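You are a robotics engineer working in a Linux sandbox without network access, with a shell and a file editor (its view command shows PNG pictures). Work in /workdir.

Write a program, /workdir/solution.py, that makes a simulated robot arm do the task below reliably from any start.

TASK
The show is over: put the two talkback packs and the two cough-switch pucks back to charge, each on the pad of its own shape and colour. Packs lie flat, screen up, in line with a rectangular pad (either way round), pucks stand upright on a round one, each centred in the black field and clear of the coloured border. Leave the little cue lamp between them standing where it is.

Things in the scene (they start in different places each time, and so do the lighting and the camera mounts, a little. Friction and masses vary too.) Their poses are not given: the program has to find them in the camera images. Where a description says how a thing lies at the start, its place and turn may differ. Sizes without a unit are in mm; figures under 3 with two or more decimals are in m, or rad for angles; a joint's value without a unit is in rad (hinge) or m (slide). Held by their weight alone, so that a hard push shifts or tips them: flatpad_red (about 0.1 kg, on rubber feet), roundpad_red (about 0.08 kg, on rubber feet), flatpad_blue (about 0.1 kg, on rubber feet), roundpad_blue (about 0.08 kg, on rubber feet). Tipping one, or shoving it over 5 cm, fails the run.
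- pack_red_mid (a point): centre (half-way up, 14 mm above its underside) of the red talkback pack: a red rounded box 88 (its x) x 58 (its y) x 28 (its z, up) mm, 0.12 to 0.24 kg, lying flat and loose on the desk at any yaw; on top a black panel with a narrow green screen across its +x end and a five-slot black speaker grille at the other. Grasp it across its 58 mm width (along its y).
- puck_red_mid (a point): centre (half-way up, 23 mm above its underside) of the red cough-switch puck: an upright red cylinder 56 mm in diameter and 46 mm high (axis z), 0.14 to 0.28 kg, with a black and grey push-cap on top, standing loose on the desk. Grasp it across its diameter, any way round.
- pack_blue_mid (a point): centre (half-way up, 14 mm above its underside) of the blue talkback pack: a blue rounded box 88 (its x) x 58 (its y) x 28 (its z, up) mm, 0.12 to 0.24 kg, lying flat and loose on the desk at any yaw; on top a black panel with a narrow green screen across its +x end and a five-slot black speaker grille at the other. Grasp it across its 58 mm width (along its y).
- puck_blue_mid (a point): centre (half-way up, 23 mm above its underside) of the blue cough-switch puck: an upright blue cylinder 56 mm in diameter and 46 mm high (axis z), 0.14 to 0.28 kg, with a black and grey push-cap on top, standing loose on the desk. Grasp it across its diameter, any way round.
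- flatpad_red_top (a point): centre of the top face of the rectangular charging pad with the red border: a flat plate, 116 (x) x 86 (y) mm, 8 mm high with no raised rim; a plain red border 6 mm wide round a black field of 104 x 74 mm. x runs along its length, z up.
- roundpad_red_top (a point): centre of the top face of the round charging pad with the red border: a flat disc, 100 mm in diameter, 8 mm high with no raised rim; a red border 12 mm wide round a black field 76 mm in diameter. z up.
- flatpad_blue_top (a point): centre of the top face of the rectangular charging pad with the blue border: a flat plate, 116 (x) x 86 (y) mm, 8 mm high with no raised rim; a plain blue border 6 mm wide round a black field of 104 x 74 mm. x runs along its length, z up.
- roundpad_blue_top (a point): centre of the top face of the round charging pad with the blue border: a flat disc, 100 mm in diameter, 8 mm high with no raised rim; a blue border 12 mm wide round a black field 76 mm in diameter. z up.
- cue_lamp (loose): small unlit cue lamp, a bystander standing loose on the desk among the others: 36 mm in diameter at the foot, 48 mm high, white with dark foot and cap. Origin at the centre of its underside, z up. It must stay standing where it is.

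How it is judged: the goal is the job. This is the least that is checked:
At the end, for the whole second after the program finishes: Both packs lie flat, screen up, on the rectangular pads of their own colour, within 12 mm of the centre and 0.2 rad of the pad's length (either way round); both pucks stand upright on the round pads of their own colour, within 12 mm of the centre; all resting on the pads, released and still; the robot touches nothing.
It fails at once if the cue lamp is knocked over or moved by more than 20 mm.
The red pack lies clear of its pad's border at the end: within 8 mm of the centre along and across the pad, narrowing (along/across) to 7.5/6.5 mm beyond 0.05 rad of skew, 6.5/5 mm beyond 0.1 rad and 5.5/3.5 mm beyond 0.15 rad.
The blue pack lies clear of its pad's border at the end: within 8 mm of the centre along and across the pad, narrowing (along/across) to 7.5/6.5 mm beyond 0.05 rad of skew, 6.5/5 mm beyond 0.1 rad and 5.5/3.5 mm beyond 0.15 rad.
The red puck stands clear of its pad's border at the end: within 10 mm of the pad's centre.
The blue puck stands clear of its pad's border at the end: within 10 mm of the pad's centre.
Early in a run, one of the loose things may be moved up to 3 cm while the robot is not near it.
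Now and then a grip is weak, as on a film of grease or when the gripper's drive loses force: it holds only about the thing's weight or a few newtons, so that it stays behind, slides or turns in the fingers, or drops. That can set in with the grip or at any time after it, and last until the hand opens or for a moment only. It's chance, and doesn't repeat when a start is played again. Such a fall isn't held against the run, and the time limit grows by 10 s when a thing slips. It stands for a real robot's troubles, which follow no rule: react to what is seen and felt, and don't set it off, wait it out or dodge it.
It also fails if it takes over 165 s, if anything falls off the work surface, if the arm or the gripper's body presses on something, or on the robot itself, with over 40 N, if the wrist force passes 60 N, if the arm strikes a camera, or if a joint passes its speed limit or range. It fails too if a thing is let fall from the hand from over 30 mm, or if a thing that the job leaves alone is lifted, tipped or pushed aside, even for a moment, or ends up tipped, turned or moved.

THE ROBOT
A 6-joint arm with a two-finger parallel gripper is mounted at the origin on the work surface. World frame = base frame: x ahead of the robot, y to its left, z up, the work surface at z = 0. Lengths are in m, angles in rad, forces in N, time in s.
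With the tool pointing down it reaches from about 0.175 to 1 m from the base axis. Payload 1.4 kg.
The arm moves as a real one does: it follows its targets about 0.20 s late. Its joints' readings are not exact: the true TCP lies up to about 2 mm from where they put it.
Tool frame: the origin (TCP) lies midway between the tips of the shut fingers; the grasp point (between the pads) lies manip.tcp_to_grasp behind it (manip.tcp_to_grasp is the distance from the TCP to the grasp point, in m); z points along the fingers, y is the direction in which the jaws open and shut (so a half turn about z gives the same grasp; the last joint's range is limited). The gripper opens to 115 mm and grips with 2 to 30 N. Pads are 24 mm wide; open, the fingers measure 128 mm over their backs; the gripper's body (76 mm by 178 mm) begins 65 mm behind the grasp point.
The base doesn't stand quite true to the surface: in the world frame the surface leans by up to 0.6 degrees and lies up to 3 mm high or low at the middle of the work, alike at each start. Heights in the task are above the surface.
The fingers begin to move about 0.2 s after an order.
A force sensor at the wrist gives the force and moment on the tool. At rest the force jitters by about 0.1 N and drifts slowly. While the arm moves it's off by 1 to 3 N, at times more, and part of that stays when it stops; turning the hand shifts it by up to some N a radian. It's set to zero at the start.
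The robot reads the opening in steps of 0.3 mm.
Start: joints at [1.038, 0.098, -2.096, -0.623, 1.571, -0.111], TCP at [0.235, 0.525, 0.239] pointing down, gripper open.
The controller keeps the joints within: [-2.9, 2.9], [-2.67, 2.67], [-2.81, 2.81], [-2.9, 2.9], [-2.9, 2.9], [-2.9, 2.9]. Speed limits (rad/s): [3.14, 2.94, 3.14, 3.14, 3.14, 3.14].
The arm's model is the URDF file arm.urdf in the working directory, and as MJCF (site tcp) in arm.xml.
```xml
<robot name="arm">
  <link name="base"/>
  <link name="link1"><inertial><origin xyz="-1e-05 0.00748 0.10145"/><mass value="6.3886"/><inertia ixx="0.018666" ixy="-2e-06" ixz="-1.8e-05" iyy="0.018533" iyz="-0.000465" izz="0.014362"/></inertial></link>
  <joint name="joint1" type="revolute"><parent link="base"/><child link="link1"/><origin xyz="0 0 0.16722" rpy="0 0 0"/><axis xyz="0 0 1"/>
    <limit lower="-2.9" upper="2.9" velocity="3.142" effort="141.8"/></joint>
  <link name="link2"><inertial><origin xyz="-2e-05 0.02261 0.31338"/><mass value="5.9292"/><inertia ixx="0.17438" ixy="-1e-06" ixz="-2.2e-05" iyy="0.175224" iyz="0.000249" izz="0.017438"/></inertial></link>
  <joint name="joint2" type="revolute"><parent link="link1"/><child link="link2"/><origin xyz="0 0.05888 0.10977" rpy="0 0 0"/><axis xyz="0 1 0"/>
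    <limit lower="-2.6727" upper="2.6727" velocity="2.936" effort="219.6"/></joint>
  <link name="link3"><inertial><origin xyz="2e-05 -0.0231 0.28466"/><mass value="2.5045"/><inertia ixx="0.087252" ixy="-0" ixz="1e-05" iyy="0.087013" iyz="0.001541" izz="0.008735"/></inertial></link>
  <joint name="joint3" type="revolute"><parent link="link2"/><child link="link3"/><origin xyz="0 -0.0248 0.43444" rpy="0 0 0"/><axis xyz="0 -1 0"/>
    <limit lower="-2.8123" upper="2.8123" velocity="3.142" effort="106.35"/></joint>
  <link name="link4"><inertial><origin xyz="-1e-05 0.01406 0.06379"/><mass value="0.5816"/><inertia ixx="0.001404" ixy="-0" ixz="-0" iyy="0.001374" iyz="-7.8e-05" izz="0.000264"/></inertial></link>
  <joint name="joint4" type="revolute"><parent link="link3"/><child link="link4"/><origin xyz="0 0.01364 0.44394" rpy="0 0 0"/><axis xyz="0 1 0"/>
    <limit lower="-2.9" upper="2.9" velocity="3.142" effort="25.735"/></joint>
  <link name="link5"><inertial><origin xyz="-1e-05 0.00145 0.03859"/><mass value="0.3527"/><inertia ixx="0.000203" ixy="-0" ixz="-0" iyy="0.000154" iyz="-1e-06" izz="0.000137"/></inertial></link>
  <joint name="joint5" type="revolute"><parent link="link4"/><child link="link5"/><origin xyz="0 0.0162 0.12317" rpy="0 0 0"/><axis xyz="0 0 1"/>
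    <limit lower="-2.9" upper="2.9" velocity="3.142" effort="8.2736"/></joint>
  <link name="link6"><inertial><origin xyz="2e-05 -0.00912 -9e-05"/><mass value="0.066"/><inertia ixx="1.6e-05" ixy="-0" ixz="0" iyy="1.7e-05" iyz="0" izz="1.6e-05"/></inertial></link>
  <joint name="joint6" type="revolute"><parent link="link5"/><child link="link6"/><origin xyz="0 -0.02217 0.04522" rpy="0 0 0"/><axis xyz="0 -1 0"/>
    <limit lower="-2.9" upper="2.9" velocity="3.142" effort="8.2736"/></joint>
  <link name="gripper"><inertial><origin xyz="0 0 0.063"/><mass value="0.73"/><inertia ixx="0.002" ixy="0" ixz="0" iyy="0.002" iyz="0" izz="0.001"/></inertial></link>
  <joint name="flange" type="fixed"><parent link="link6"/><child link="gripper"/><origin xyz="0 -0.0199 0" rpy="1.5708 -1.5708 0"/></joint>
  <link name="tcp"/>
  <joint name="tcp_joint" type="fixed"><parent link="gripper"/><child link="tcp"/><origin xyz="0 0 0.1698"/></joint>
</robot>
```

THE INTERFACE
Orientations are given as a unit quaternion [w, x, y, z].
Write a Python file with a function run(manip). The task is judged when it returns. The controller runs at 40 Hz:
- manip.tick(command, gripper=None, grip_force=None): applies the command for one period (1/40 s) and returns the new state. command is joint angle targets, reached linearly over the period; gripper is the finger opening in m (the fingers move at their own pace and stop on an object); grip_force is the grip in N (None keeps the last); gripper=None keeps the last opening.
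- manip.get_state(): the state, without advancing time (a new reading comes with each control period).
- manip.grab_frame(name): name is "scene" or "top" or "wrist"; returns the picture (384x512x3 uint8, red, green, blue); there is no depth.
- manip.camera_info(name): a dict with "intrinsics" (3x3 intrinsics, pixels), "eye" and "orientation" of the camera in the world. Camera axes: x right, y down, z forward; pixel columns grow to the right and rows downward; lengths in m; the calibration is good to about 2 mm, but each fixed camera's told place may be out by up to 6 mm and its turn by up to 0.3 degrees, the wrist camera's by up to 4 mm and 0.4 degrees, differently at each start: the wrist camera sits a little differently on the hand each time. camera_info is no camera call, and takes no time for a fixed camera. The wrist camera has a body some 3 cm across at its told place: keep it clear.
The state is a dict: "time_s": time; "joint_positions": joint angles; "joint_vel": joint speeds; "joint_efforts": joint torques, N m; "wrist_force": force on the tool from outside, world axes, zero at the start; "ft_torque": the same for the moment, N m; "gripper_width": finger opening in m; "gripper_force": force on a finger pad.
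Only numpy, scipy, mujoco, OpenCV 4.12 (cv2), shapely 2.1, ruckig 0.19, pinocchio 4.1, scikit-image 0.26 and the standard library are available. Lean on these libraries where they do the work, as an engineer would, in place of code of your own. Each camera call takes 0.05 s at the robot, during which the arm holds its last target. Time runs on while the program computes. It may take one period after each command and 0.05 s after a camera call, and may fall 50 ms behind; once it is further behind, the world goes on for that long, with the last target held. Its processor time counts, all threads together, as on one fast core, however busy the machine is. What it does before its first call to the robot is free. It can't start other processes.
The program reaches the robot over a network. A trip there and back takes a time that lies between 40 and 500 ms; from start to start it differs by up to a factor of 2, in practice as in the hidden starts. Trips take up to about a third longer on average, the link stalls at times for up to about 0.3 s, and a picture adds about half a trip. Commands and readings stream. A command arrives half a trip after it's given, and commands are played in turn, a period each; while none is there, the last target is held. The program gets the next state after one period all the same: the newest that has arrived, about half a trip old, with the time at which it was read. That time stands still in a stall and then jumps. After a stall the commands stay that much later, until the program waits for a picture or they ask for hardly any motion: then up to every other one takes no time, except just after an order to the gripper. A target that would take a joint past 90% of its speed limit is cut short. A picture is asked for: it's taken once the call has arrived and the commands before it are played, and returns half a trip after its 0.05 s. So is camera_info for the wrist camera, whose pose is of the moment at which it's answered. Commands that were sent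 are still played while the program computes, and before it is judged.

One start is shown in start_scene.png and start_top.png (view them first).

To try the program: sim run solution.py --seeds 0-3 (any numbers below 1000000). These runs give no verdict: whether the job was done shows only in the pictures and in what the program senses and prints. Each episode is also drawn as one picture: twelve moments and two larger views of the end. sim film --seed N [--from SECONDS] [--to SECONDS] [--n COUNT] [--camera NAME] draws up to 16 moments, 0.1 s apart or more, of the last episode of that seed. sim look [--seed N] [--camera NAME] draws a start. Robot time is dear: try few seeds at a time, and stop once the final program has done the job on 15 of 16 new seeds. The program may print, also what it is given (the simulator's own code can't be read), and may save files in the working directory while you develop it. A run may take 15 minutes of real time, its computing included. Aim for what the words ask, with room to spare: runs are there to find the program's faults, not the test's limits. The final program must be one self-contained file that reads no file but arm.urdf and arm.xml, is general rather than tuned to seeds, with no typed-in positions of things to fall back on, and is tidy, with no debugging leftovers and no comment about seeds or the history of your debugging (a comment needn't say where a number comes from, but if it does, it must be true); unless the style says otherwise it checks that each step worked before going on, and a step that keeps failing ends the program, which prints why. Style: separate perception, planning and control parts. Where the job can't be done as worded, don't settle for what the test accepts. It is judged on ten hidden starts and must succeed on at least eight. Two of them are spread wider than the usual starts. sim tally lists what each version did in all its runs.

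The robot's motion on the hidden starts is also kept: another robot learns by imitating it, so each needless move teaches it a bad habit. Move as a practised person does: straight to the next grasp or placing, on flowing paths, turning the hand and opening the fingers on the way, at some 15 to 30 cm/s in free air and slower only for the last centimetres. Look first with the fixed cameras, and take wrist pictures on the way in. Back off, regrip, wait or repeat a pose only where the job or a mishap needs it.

View /workdir/start_scene.png

View /workdir/start_top.png

```bash
cd /workdir; ls -la; cat arm.xml; sim --help; sim run --help; sim look --help; nproc
```

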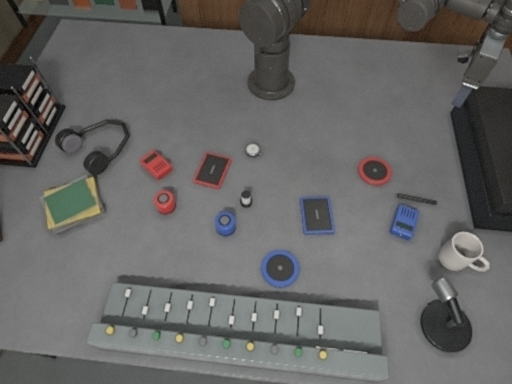

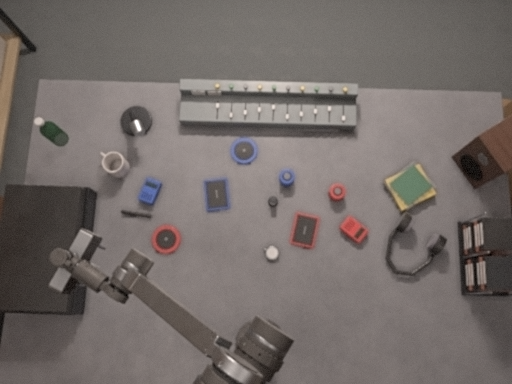

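```text
total 516
drwxr-xr-x  3 agent agent   4096 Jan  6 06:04 .
drwxr-xr-x 23 root  root    4096 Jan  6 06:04 ..
-rw-r--r--  1 agent agent   3050 Jan  1  1970 arm.urdf
-rw-r--r--  1 agent agent   2087 Jan  1  1970 arm.xml
drwxr-xr-x  2 agent agent   4096 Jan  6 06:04 pics
-rw-r--r--  1 agent agent 248868 Jan  1  1970 start_scene.png
-rw-r--r--  1 agent agent 254636 Jan  1  1970 start_top.png
<mujoco model="arm">
  <compiler angle="radian" eulerseq="XYZ"/>
  <worldbody>
    <body name="link1" pos="0 0 0.16722" euler="0 0 0">
      <joint name="joint1" axis="0 0 1" range="-2.9 2.9" armature="4.1"/>
      <inertial pos="-1e-05 0.00748 0.10145" mass="6.3886" fullinertia="0.018666 0.018533 0.014362 -2e-06 -1.8e-05 -0.000465"/>
      <body name="link2" pos="0 0.05888 0.10977" euler="0 0 0">
        <joint name="joint2" axis="0 1 0" range="-2.6727 2.6727" armature="10.9"/>
        <inertial pos="-2e-05 0.02261 0.31338" mass="5.9292" fullinertia="0.17438 0.175224 0.017438 -1e-06 -2.2e-05 0.000249"/>
        <body name="link3" pos="0 -0.0248 0.43444" euler="0 0 0">
          <joint name="joint3" axis="0 -1 0" range="-2.8123 2.8123" armature="3.72"/>
          <inertial pos="2e-05 -0.0231 0.28466" mass="2.5045" fullinertia="0.087252 0.087013 0.008735 -0 1e-05 0.001541"/>
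          <body name="link4" pos="0 0.01364 0.44394" euler="0 0 0">
            <joint name="joint4" axis="0 1 0" range="-2.9 2.9" armature="0.237"/>
            <inertial pos="-1e-05 0.01406 0.06379" mass="0.5816" fullinertia="0.001404 0.001374 0.000264 -0 -0 -7.8e-05"/>
            <body name="link5" pos="0 0.0162 0.12317" euler="0 0 0">
              <joint name="joint5" axis="0 0 1" range="-2.9 2.9" armature="0.0234"/>
              <inertial pos="-1e-05 0.00145 0.03859" mass="0.3527" fullinertia="0.000203 0.000154 0.000137 -0 -0 -1e-06"/>
              <body name="link6" pos="0 -0.02217 0.04522" euler="0 0 0">
                <joint name="joint6" axis="0 -1 0" range="-2.9 2.9" armature="0.0195"/>
                <inertial pos="2e-05 -0.00912 -9e-05" mass="0.066" fullinertia="1.6e-05 1.7e-05 1.6e-05 -0 0 0"/>
                <body name="gripper" pos="0 -0.0199 0" euler="1.5708 -1.5708 0">
                  <inertial pos="0 0 0.063" mass="0.73" diaginertia="0.002 0.002 0.001"/>
                  <site name="tcp" pos="0 0 0.1698"/>
                </body>
              </body>
            </body>
          </body>
        </body>
      </body>
    </body>
  </worldbody>
</mujoco>usage: sim [-h] {run,look,film,tally} ...

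positional arguments:
  {run,look,film,tally}

options:
  -h, --help            show this help message and exit
usage: sim run [-h] [--seeds SEEDS] [--film] program

positional arguments:
  program

options:
  -h, --help     show this help message and exit
  --seeds SEEDS
  --film
usage: sim look [-h] [--seed SEED] [--camera CAMERA]

options:
  -h, --help       show this help message and exit
  --seed SEED
  --camera CAMERA
4
```

```bash
cd /workdir; for s in 1 2 3 4 5 6; do sim look --seed $s; done; sim look --seed 1 --camera wrist; ls pics; sim film --help; python -c "import cv2,sys;print(sys.version)"
```

```text
picture: /workdir/pics/look_1.png
picture: /workdir/pics/look_2.png
picture: /workdir/pics/look_3.png
picture: /workdir/pics/look_4.png
picture: /workdir/pics/look_5.png
picture: /workdir/pics/look_6.png
picture: /workdir/pics/look_7.png
look_1.png
look_2.png
look_3.png
look_4.png
look_5.png
look_6.png
look_7.png
usage: sim film [-h] [--seed SEED] [--from START] [--to STOP] [--n N]
                [--camera CAMERA]

options:
  -h, --help       show this help message and exit
  --seed SEED
  --from START
  --to STOP
  --n N
  --camera CAMERA
3.13.15 (main, Aug  5 2026, 12:25:43) [GCC 15.3.0]
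```

View /workdir/pics/look_1.png

View /workdir/pics/look_7.png

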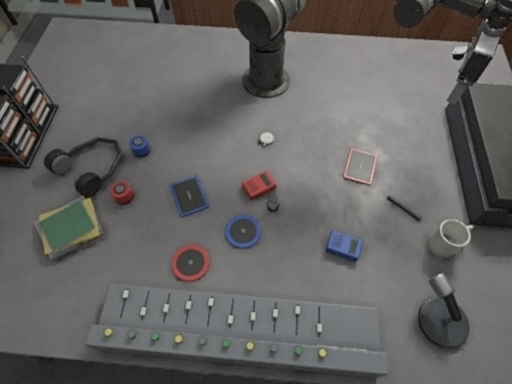

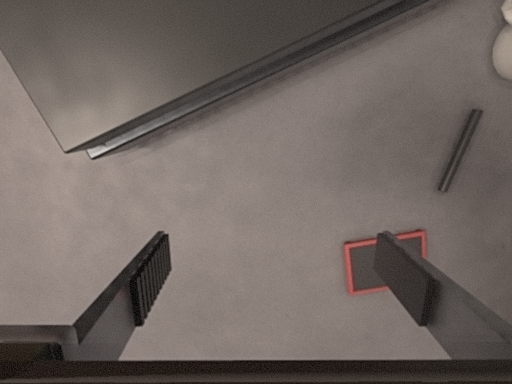

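```bash
cd /workdir; mkdir -p data; cat > probe.py <<'E'
import numpy as np, pickle, time
def run(manip):
    np.set_printoptions(precision=4,suppress=True)
    s=manip.get_state(); print(s, manip.tcp_to_grasp, [a for a in dir(manip) if a[0]!='_'])
    d={'s':s}
    for n in ('scene','top','wrist'):
        d[n]=(manip.grab_frame(n),); print(manip.get_state()['time_s'])
        d[n]+=(manip.camera_info(n),); print(n,d[n][1],manip.get_state()['time_s'])
    q=s['joint_positions']
    for i in range(5): print(manip.tick(q)['time_s'])
    pickle.dump(d,open('data/probe_%d.pkl'%(int(d['top'][0].astype(int).sum())%100000),'wb'))
E
sim run probe.py --seeds 0-1; python -c "
import cv2,numpy as np
I=[cv2.imread(f'pics/look_{i}.png') for i in range(1,7)]
cv2.imwrite('m.png',np.vstack([np.hstack(I[:3]),np.hstack(I[3:])]))"; ls data
```

View /workdir/m.png

```text
seed 0: ran (3.2 s)
  peaks (forces smoothed over 0.04 s; joint_speed as a share of its limit): {'wrist_N': 0.02, 'joint_speed': 0.0}
  printed:
    {'time_s': 0.0, 'joint_positions': array([ 1.0376,  0.0979, -2.0971, -0.6224,  1.5708, -0.1114]), 'joint_vel': array([ 0.0002, -0.0004, -0.0002, -0.0019, -0.0004,  0.0004]), 'joint_efforts': array([ -0.0712, -20.8416,  14.1858,  -2.3117,  -0.01  ,   0.0124]), 'wrist_force': array([0., 0., 0.]), 'ft_torque': array([-0.    , -0.0005,  0.0003]), 'gripper_force': 0.0, 'gripper_width': 0.115236} 0.0115 ['IKError', 'camera_info', 'get_state', 'grab_frame', 'tcp_to_grasp', 'tick']
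    0.3083
    scene {'intrinsics': array([[368.2993,   0.    , 255.7618],
           [  0.    , 368.2993, 195.915 ],
           [  0.    ,   0.    ,   1.    ]]), 'eye': array([1.0246, 0.0755, 0.9804]), 'orientation': array([-0.1662,  0.6308,  0.7338, -0.1899])} 0.3083
    0.7167
    top {'intrinsics': array([[482.166 ,   0.    , 263.6434],
           [  0.    , 482.166 , 193.741 ],
           [  0.    ,   0.    ,   1.    ]]), 'eye': array([ 0.1436, -0.0073,  1.7407]), 'orientation': array([ 0.0758, -0.6964,  0.7094, -0.0774])} 0.7167
    1.2333
    wrist {'intrinsics': array([[289.9155,   0.    , 251.3839],
           [  0.    , 289.9155, 194.3829],
           [  0.    ,   0.    ,   1.    ]]), 'eye': array([0.2523, 0.5974, 0.3874]), 'orientation': array([ 0.1346,  0.9685, -0.2075, -0.0285])} 1.4917
    1.5167
    1.5417
    1.5917
    1.6167
    1.6417
seed 1: ran (2.68 s)
  peaks (forces smoothed over 0.04 s; joint_speed as a share of its limit): {'wrist_N': 0.02, 'joint_speed': 0.0}
  printed:
    {'time_s': 0.0, 'joint_positions': array([ 1.0376,  0.0979, -2.0972, -0.6224,  1.5708, -0.1114]), 'joint_vel': array([-0.0003, -0.    , -0.0001, -0.0016,  0.0008,  0.001 ]), 'joint_efforts': array([ -0.0645, -20.8823,  14.2012,  -2.3071,   0.0243,   0.0289]), 'wrist_force': array([0., 0., 0.]), 'ft_torque': array([0.006 , 0.004 , 0.0023]), 'gripper_force': 0.0, 'gripper_width': 0.115236} 0.0115 ['IKError', 'camera_info', 'get_state', 'grab_frame', 'tcp_to_grasp', 'tick']
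    0.225
    scene {'intrinsics': array([[368.2993,   0.    , 255.7618],
           [  0.    , 368.2993, 195.915 ],
           [  0.    ,   0.    ,   1.    ]]), 'eye': array([1.0271, 0.054 , 0.942 ]), 'orientation': array([-0.1756,  0.6512,  0.7136, -0.1893])} 0.225
    0.5583
    top {'intrinsics': array([[482.166 ,   0.    , 263.6434],
           [  0.    , 482.166 , 193.741 ],
           [  0.    ,   0.    ,   1.    ]]), 'eye': array([0.1262, 0.0033, 1.7618]), 'orientation': array([ 0.0795, -0.6909,  0.7144, -0.077 ])} 0.5583
    0.875
    wrist {'intrinsics': array([[289.9155,   0.    , 251.3839],
           [  0.    , 289.9155, 194.3829],
           [  0.    ,   0.    ,   1.    ]]), 'eye': array([0.2523, 0.5974, 0.3874]), 'orientation': array([ 0.1346,  0.9685, -0.2075, -0.0285])} 1.0667
    1.0917
    1.125
    1.15
    1.175
    1.2
seed 0 drawn, picture: /workdir/pics/film_2_0.png
seed 1 drawn, picture: /workdir/pics/film_2_1.png
2 run
probe_21463.pkl
probe_69416.pkl
```

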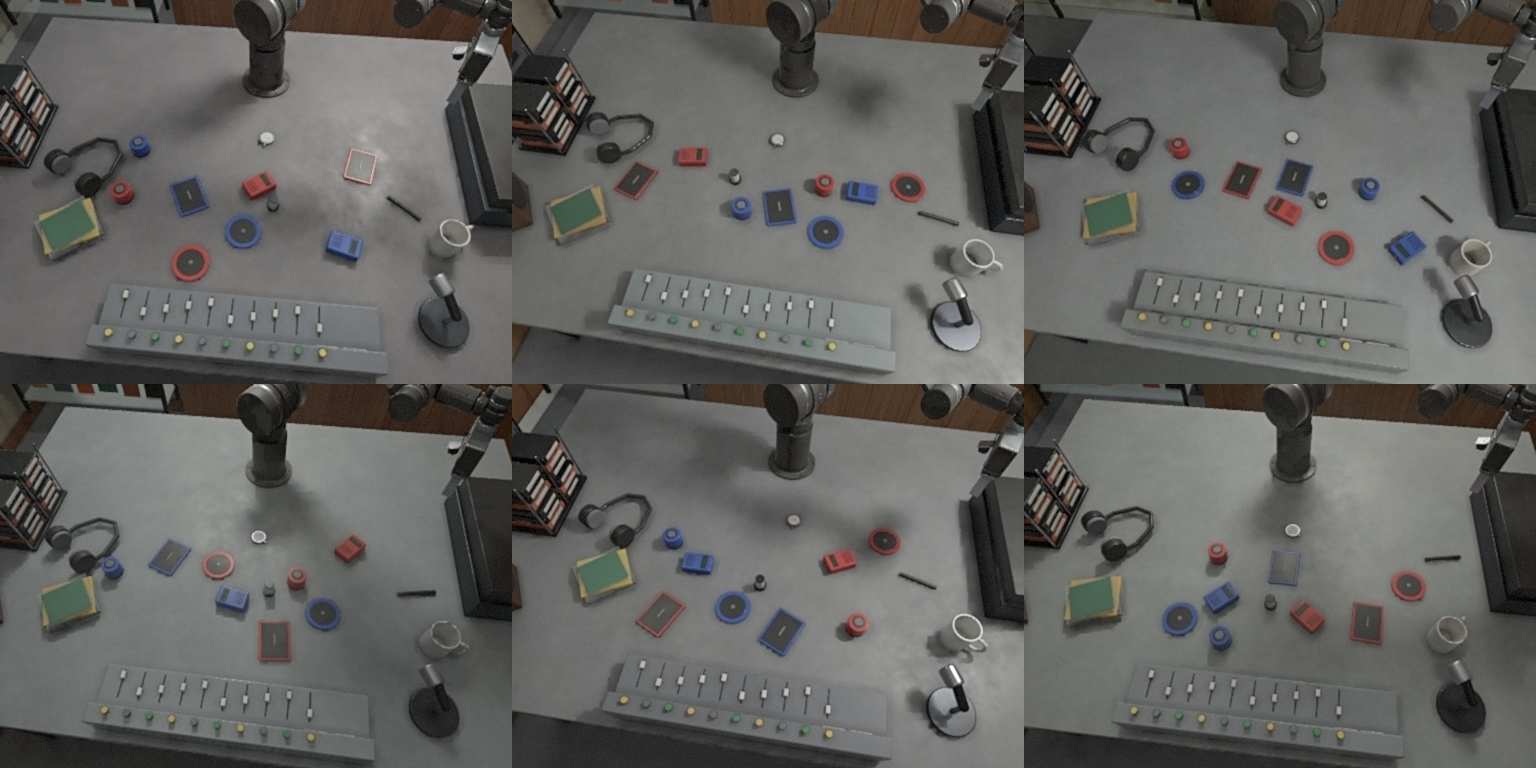

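```bash
cd /workdir; cat > t0.py <<'E'
import cv2,numpy as np,pickle,glob,mujoco
from scipy.spatial.transform import Rotation as Ro
np.set_printoptions(precision=4,suppress=True)
rows=[]
for f in sorted(glob.glob('data/probe*')):
    d=pickle.load(open(f,'rb'))
    for n in('scene','top'):
        im,c=d[n];R=Ro.from_quat(c['orientation'],scalar_first=True).as_matrix()
        s=0.0008
        A=np.array([[0,s,0.28],[s,0,-0.6],[0,0,0.008]]);A[:,2]-=c['eye']
        rows.append(cv2.warpPerspective(im[...,::-1],c['intrinsics']@R.T@A,(1500,520),flags=cv2.WARP_INVERSE_MAP|cv2.INTER_CUBIC))
cv2.imwrite('m.png',np.vstack(rows))
m=mujoco.MjModel.from_xml_path('arm.xml');D=mujoco.MjData(m);D.qpos[:]=d['s']['joint_positions'];mujoco.mj_kinematics(m,D)
p=D.site_xpos[0];T=D.site_xmat[0].reshape(3,3);c=d['wrist'][1]
print(p,T,T.T@(c['eye']-p),T.T@Ro.from_quat(c['orientation'],scalar_first=True).as_matrix(),sep='\n')
E
python t0.py
```

View /workdir/m.png

```text
[0.235  0.524  0.2377]
[[ 0.4094  0.9124 -0.0009]
 [ 0.9124 -0.4094 -0.0016]
 [-0.0018 -0.0002 -1.    ]]
[ 0.0738 -0.0143 -0.1498]
[[-0.0003 -0.9626 -0.2708]
 [ 1.     -0.0005  0.0007]
 [-0.0008 -0.2708  0.9626]]
```

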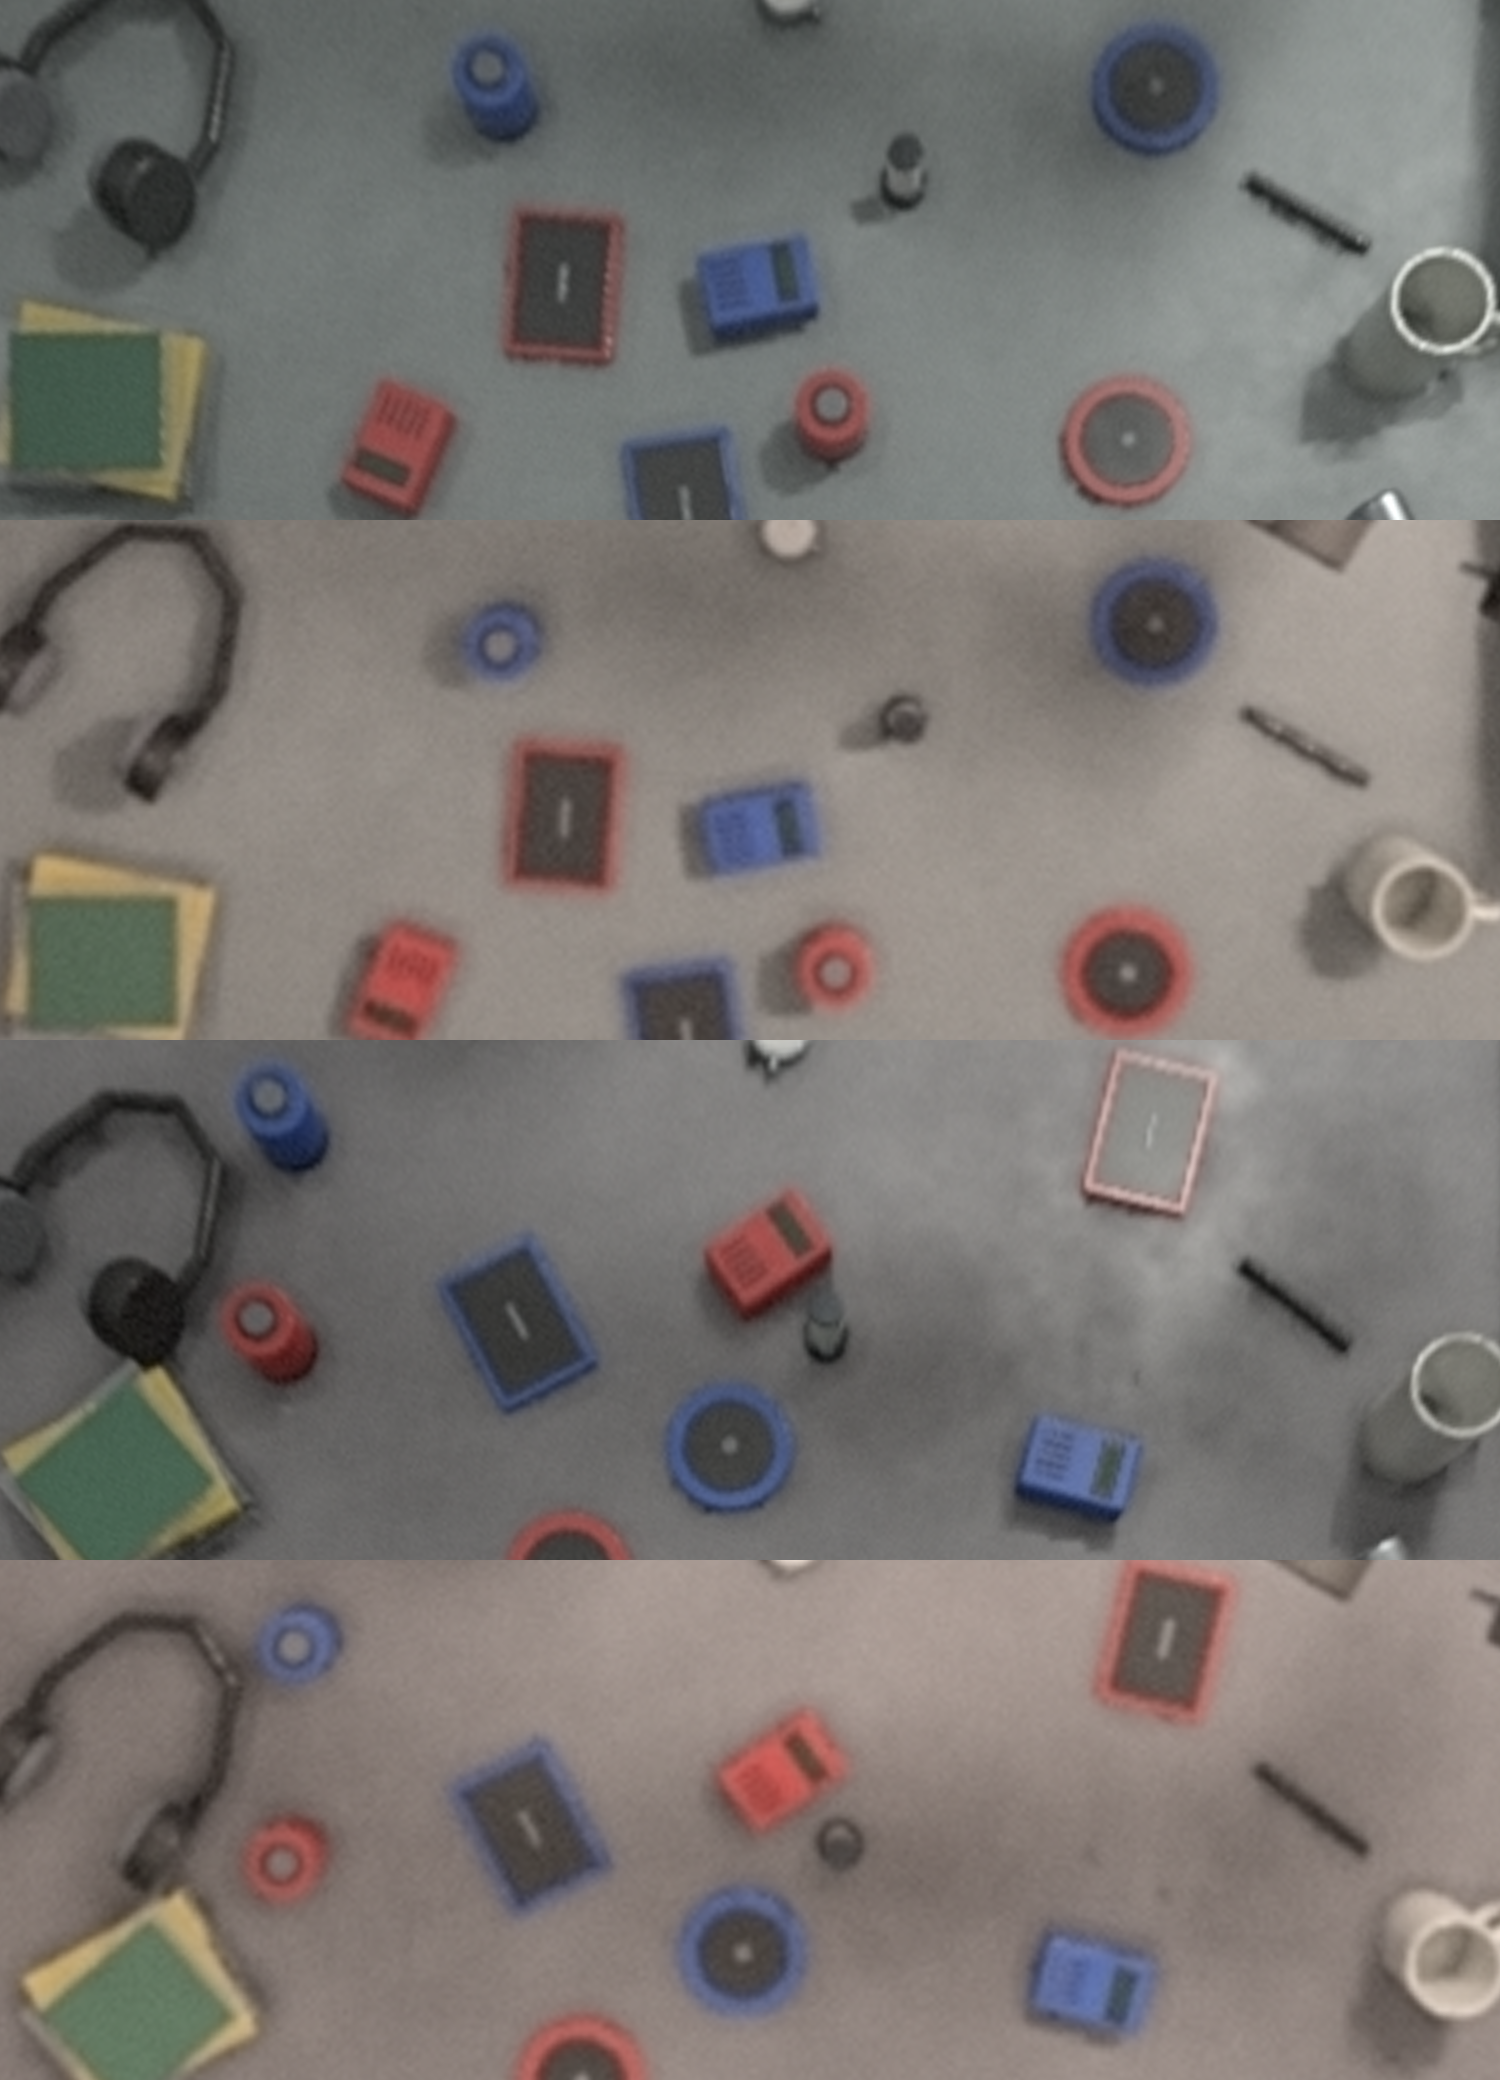

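```bash
cd /workdir; ls . data; cat > probe.py <<'E'
import numpy as np, pickle
def run(manip):
    d={'s':manip.get_state()}
    for n in ('scene','top','wrist'):
        d[n]=(manip.grab_frame(n),manip.camera_info(n))
    k=int(d['top'][0].astype(int).sum())%100000
    print(k,manip.get_state()['time_s'],d['wrist'][1]['eye'],d['wrist'][1]['orientation'],d['s']['joint_positions'].round(4))
    pickle.dump(d,open('data/probe_%d.pkl'%k,'wb'))
E
sim run probe.py --seeds 2-13 | grep -v -e peaks -e drawn -e printed
```

```text
.:
arm.urdf
arm.xml
data
m.png
pics
probe.py
start_scene.png
start_top.png
t0.py

data:
probe_21463.pkl
probe_69416.pkl
seed 2: ran (2.73 s)
    44971 1.3083 [0.25229837 0.59744186 0.38736111] [ 0.13457342  0.96850627 -0.20753491 -0.02854572] [ 1.0376  0.0979 -2.0972 -0.6224  1.5708 -0.1114]
seed 3: ran (3.11 s)
    88432 1.6667 [0.25230141 0.59744024 0.38736388] [ 0.13457346  0.96850626 -0.20753495 -0.02854566] [ 1.0376  0.0979 -2.0972 -0.6224  1.5708 -0.1114]
seed 4: ran (2.53 s)
    41213 1.1417 [0.25230514 0.59743836 0.38736388] [ 0.13457348  0.96850626 -0.2075349  -0.02854579] [ 1.0376  0.0979 -2.0972 -0.6224  1.5708 -0.1114]
seed 5: ran (2.63 s)
    11446 1.2333 [0.25229804 0.59744202 0.38736125] [ 0.13457341  0.96850627 -0.20753491 -0.02854572] [ 1.0376  0.0979 -2.0972 -0.6225  1.5708 -0.1114]
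seed 6: ran (2.57 s)
    57686 1.1917 [0.25230308 0.59743939 0.38736405] [ 0.13457348  0.96850623 -0.20753505 -0.02854568] [ 1.0376  0.0979 -2.0972 -0.6224  1.5708 -0.1114]
seed 7: ran (2.83 s)
    62614 1.425 [0.25230558 0.59743808 0.38736615] [ 0.13457346  0.96850626 -0.20753496 -0.0285456 ] [ 1.0376  0.0979 -2.0972 -0.6225  1.5708 -0.1114]
seed 8: ran (3.11 s)
    35729 1.675 [0.25229801 0.59744203 0.38736269] [ 0.13457345  0.96850625 -0.20753499 -0.02854561] [ 1.0376  0.0979 -2.0972 -0.6224  1.5708 -0.1114]
seed 9: ran (2.83 s)
    88728 1.4 [0.25230156 0.59744021 0.38735637] [ 0.1345736   0.96850624 -0.20753494 -0.02854571] [ 1.0376  0.0979 -2.0971 -0.6224  1.5708 -0.1114]
seed 10: ran (2.8 s)
    87476 1.3917 [0.25230304 0.59743949 0.38736175] [ 0.13457347  0.96850624 -0.20753504 -0.02854572] [ 1.0376  0.0979 -2.0972 -0.6224  1.5708 -0.1114]
seed 11: ran (2.8 s)
    83837 1.3333 [0.25230104 0.59744044 0.38736243] [ 0.13457351  0.96850626 -0.20753491 -0.02854573] [ 1.0376  0.0979 -2.0972 -0.6225  1.5708 -0.1114]
seed 12: ran (2.55 s)
    51759 1.1667 [0.25229914 0.59744142 0.38736273] [ 0.13457347  0.96850625 -0.20753497 -0.02854565] [ 1.0376  0.0979 -2.0972 -0.6224  1.5708 -0.1114]
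seed 13: ran (2.67 s)
    11569 1.2667 [0.25230051 0.59744081 0.38735684] [ 0.13457348  0.96850627 -0.2075349  -0.02854568] [ 1.0376  0.0979 -2.0972 -0.6224  1.5708 -0.1114]
12 run
```

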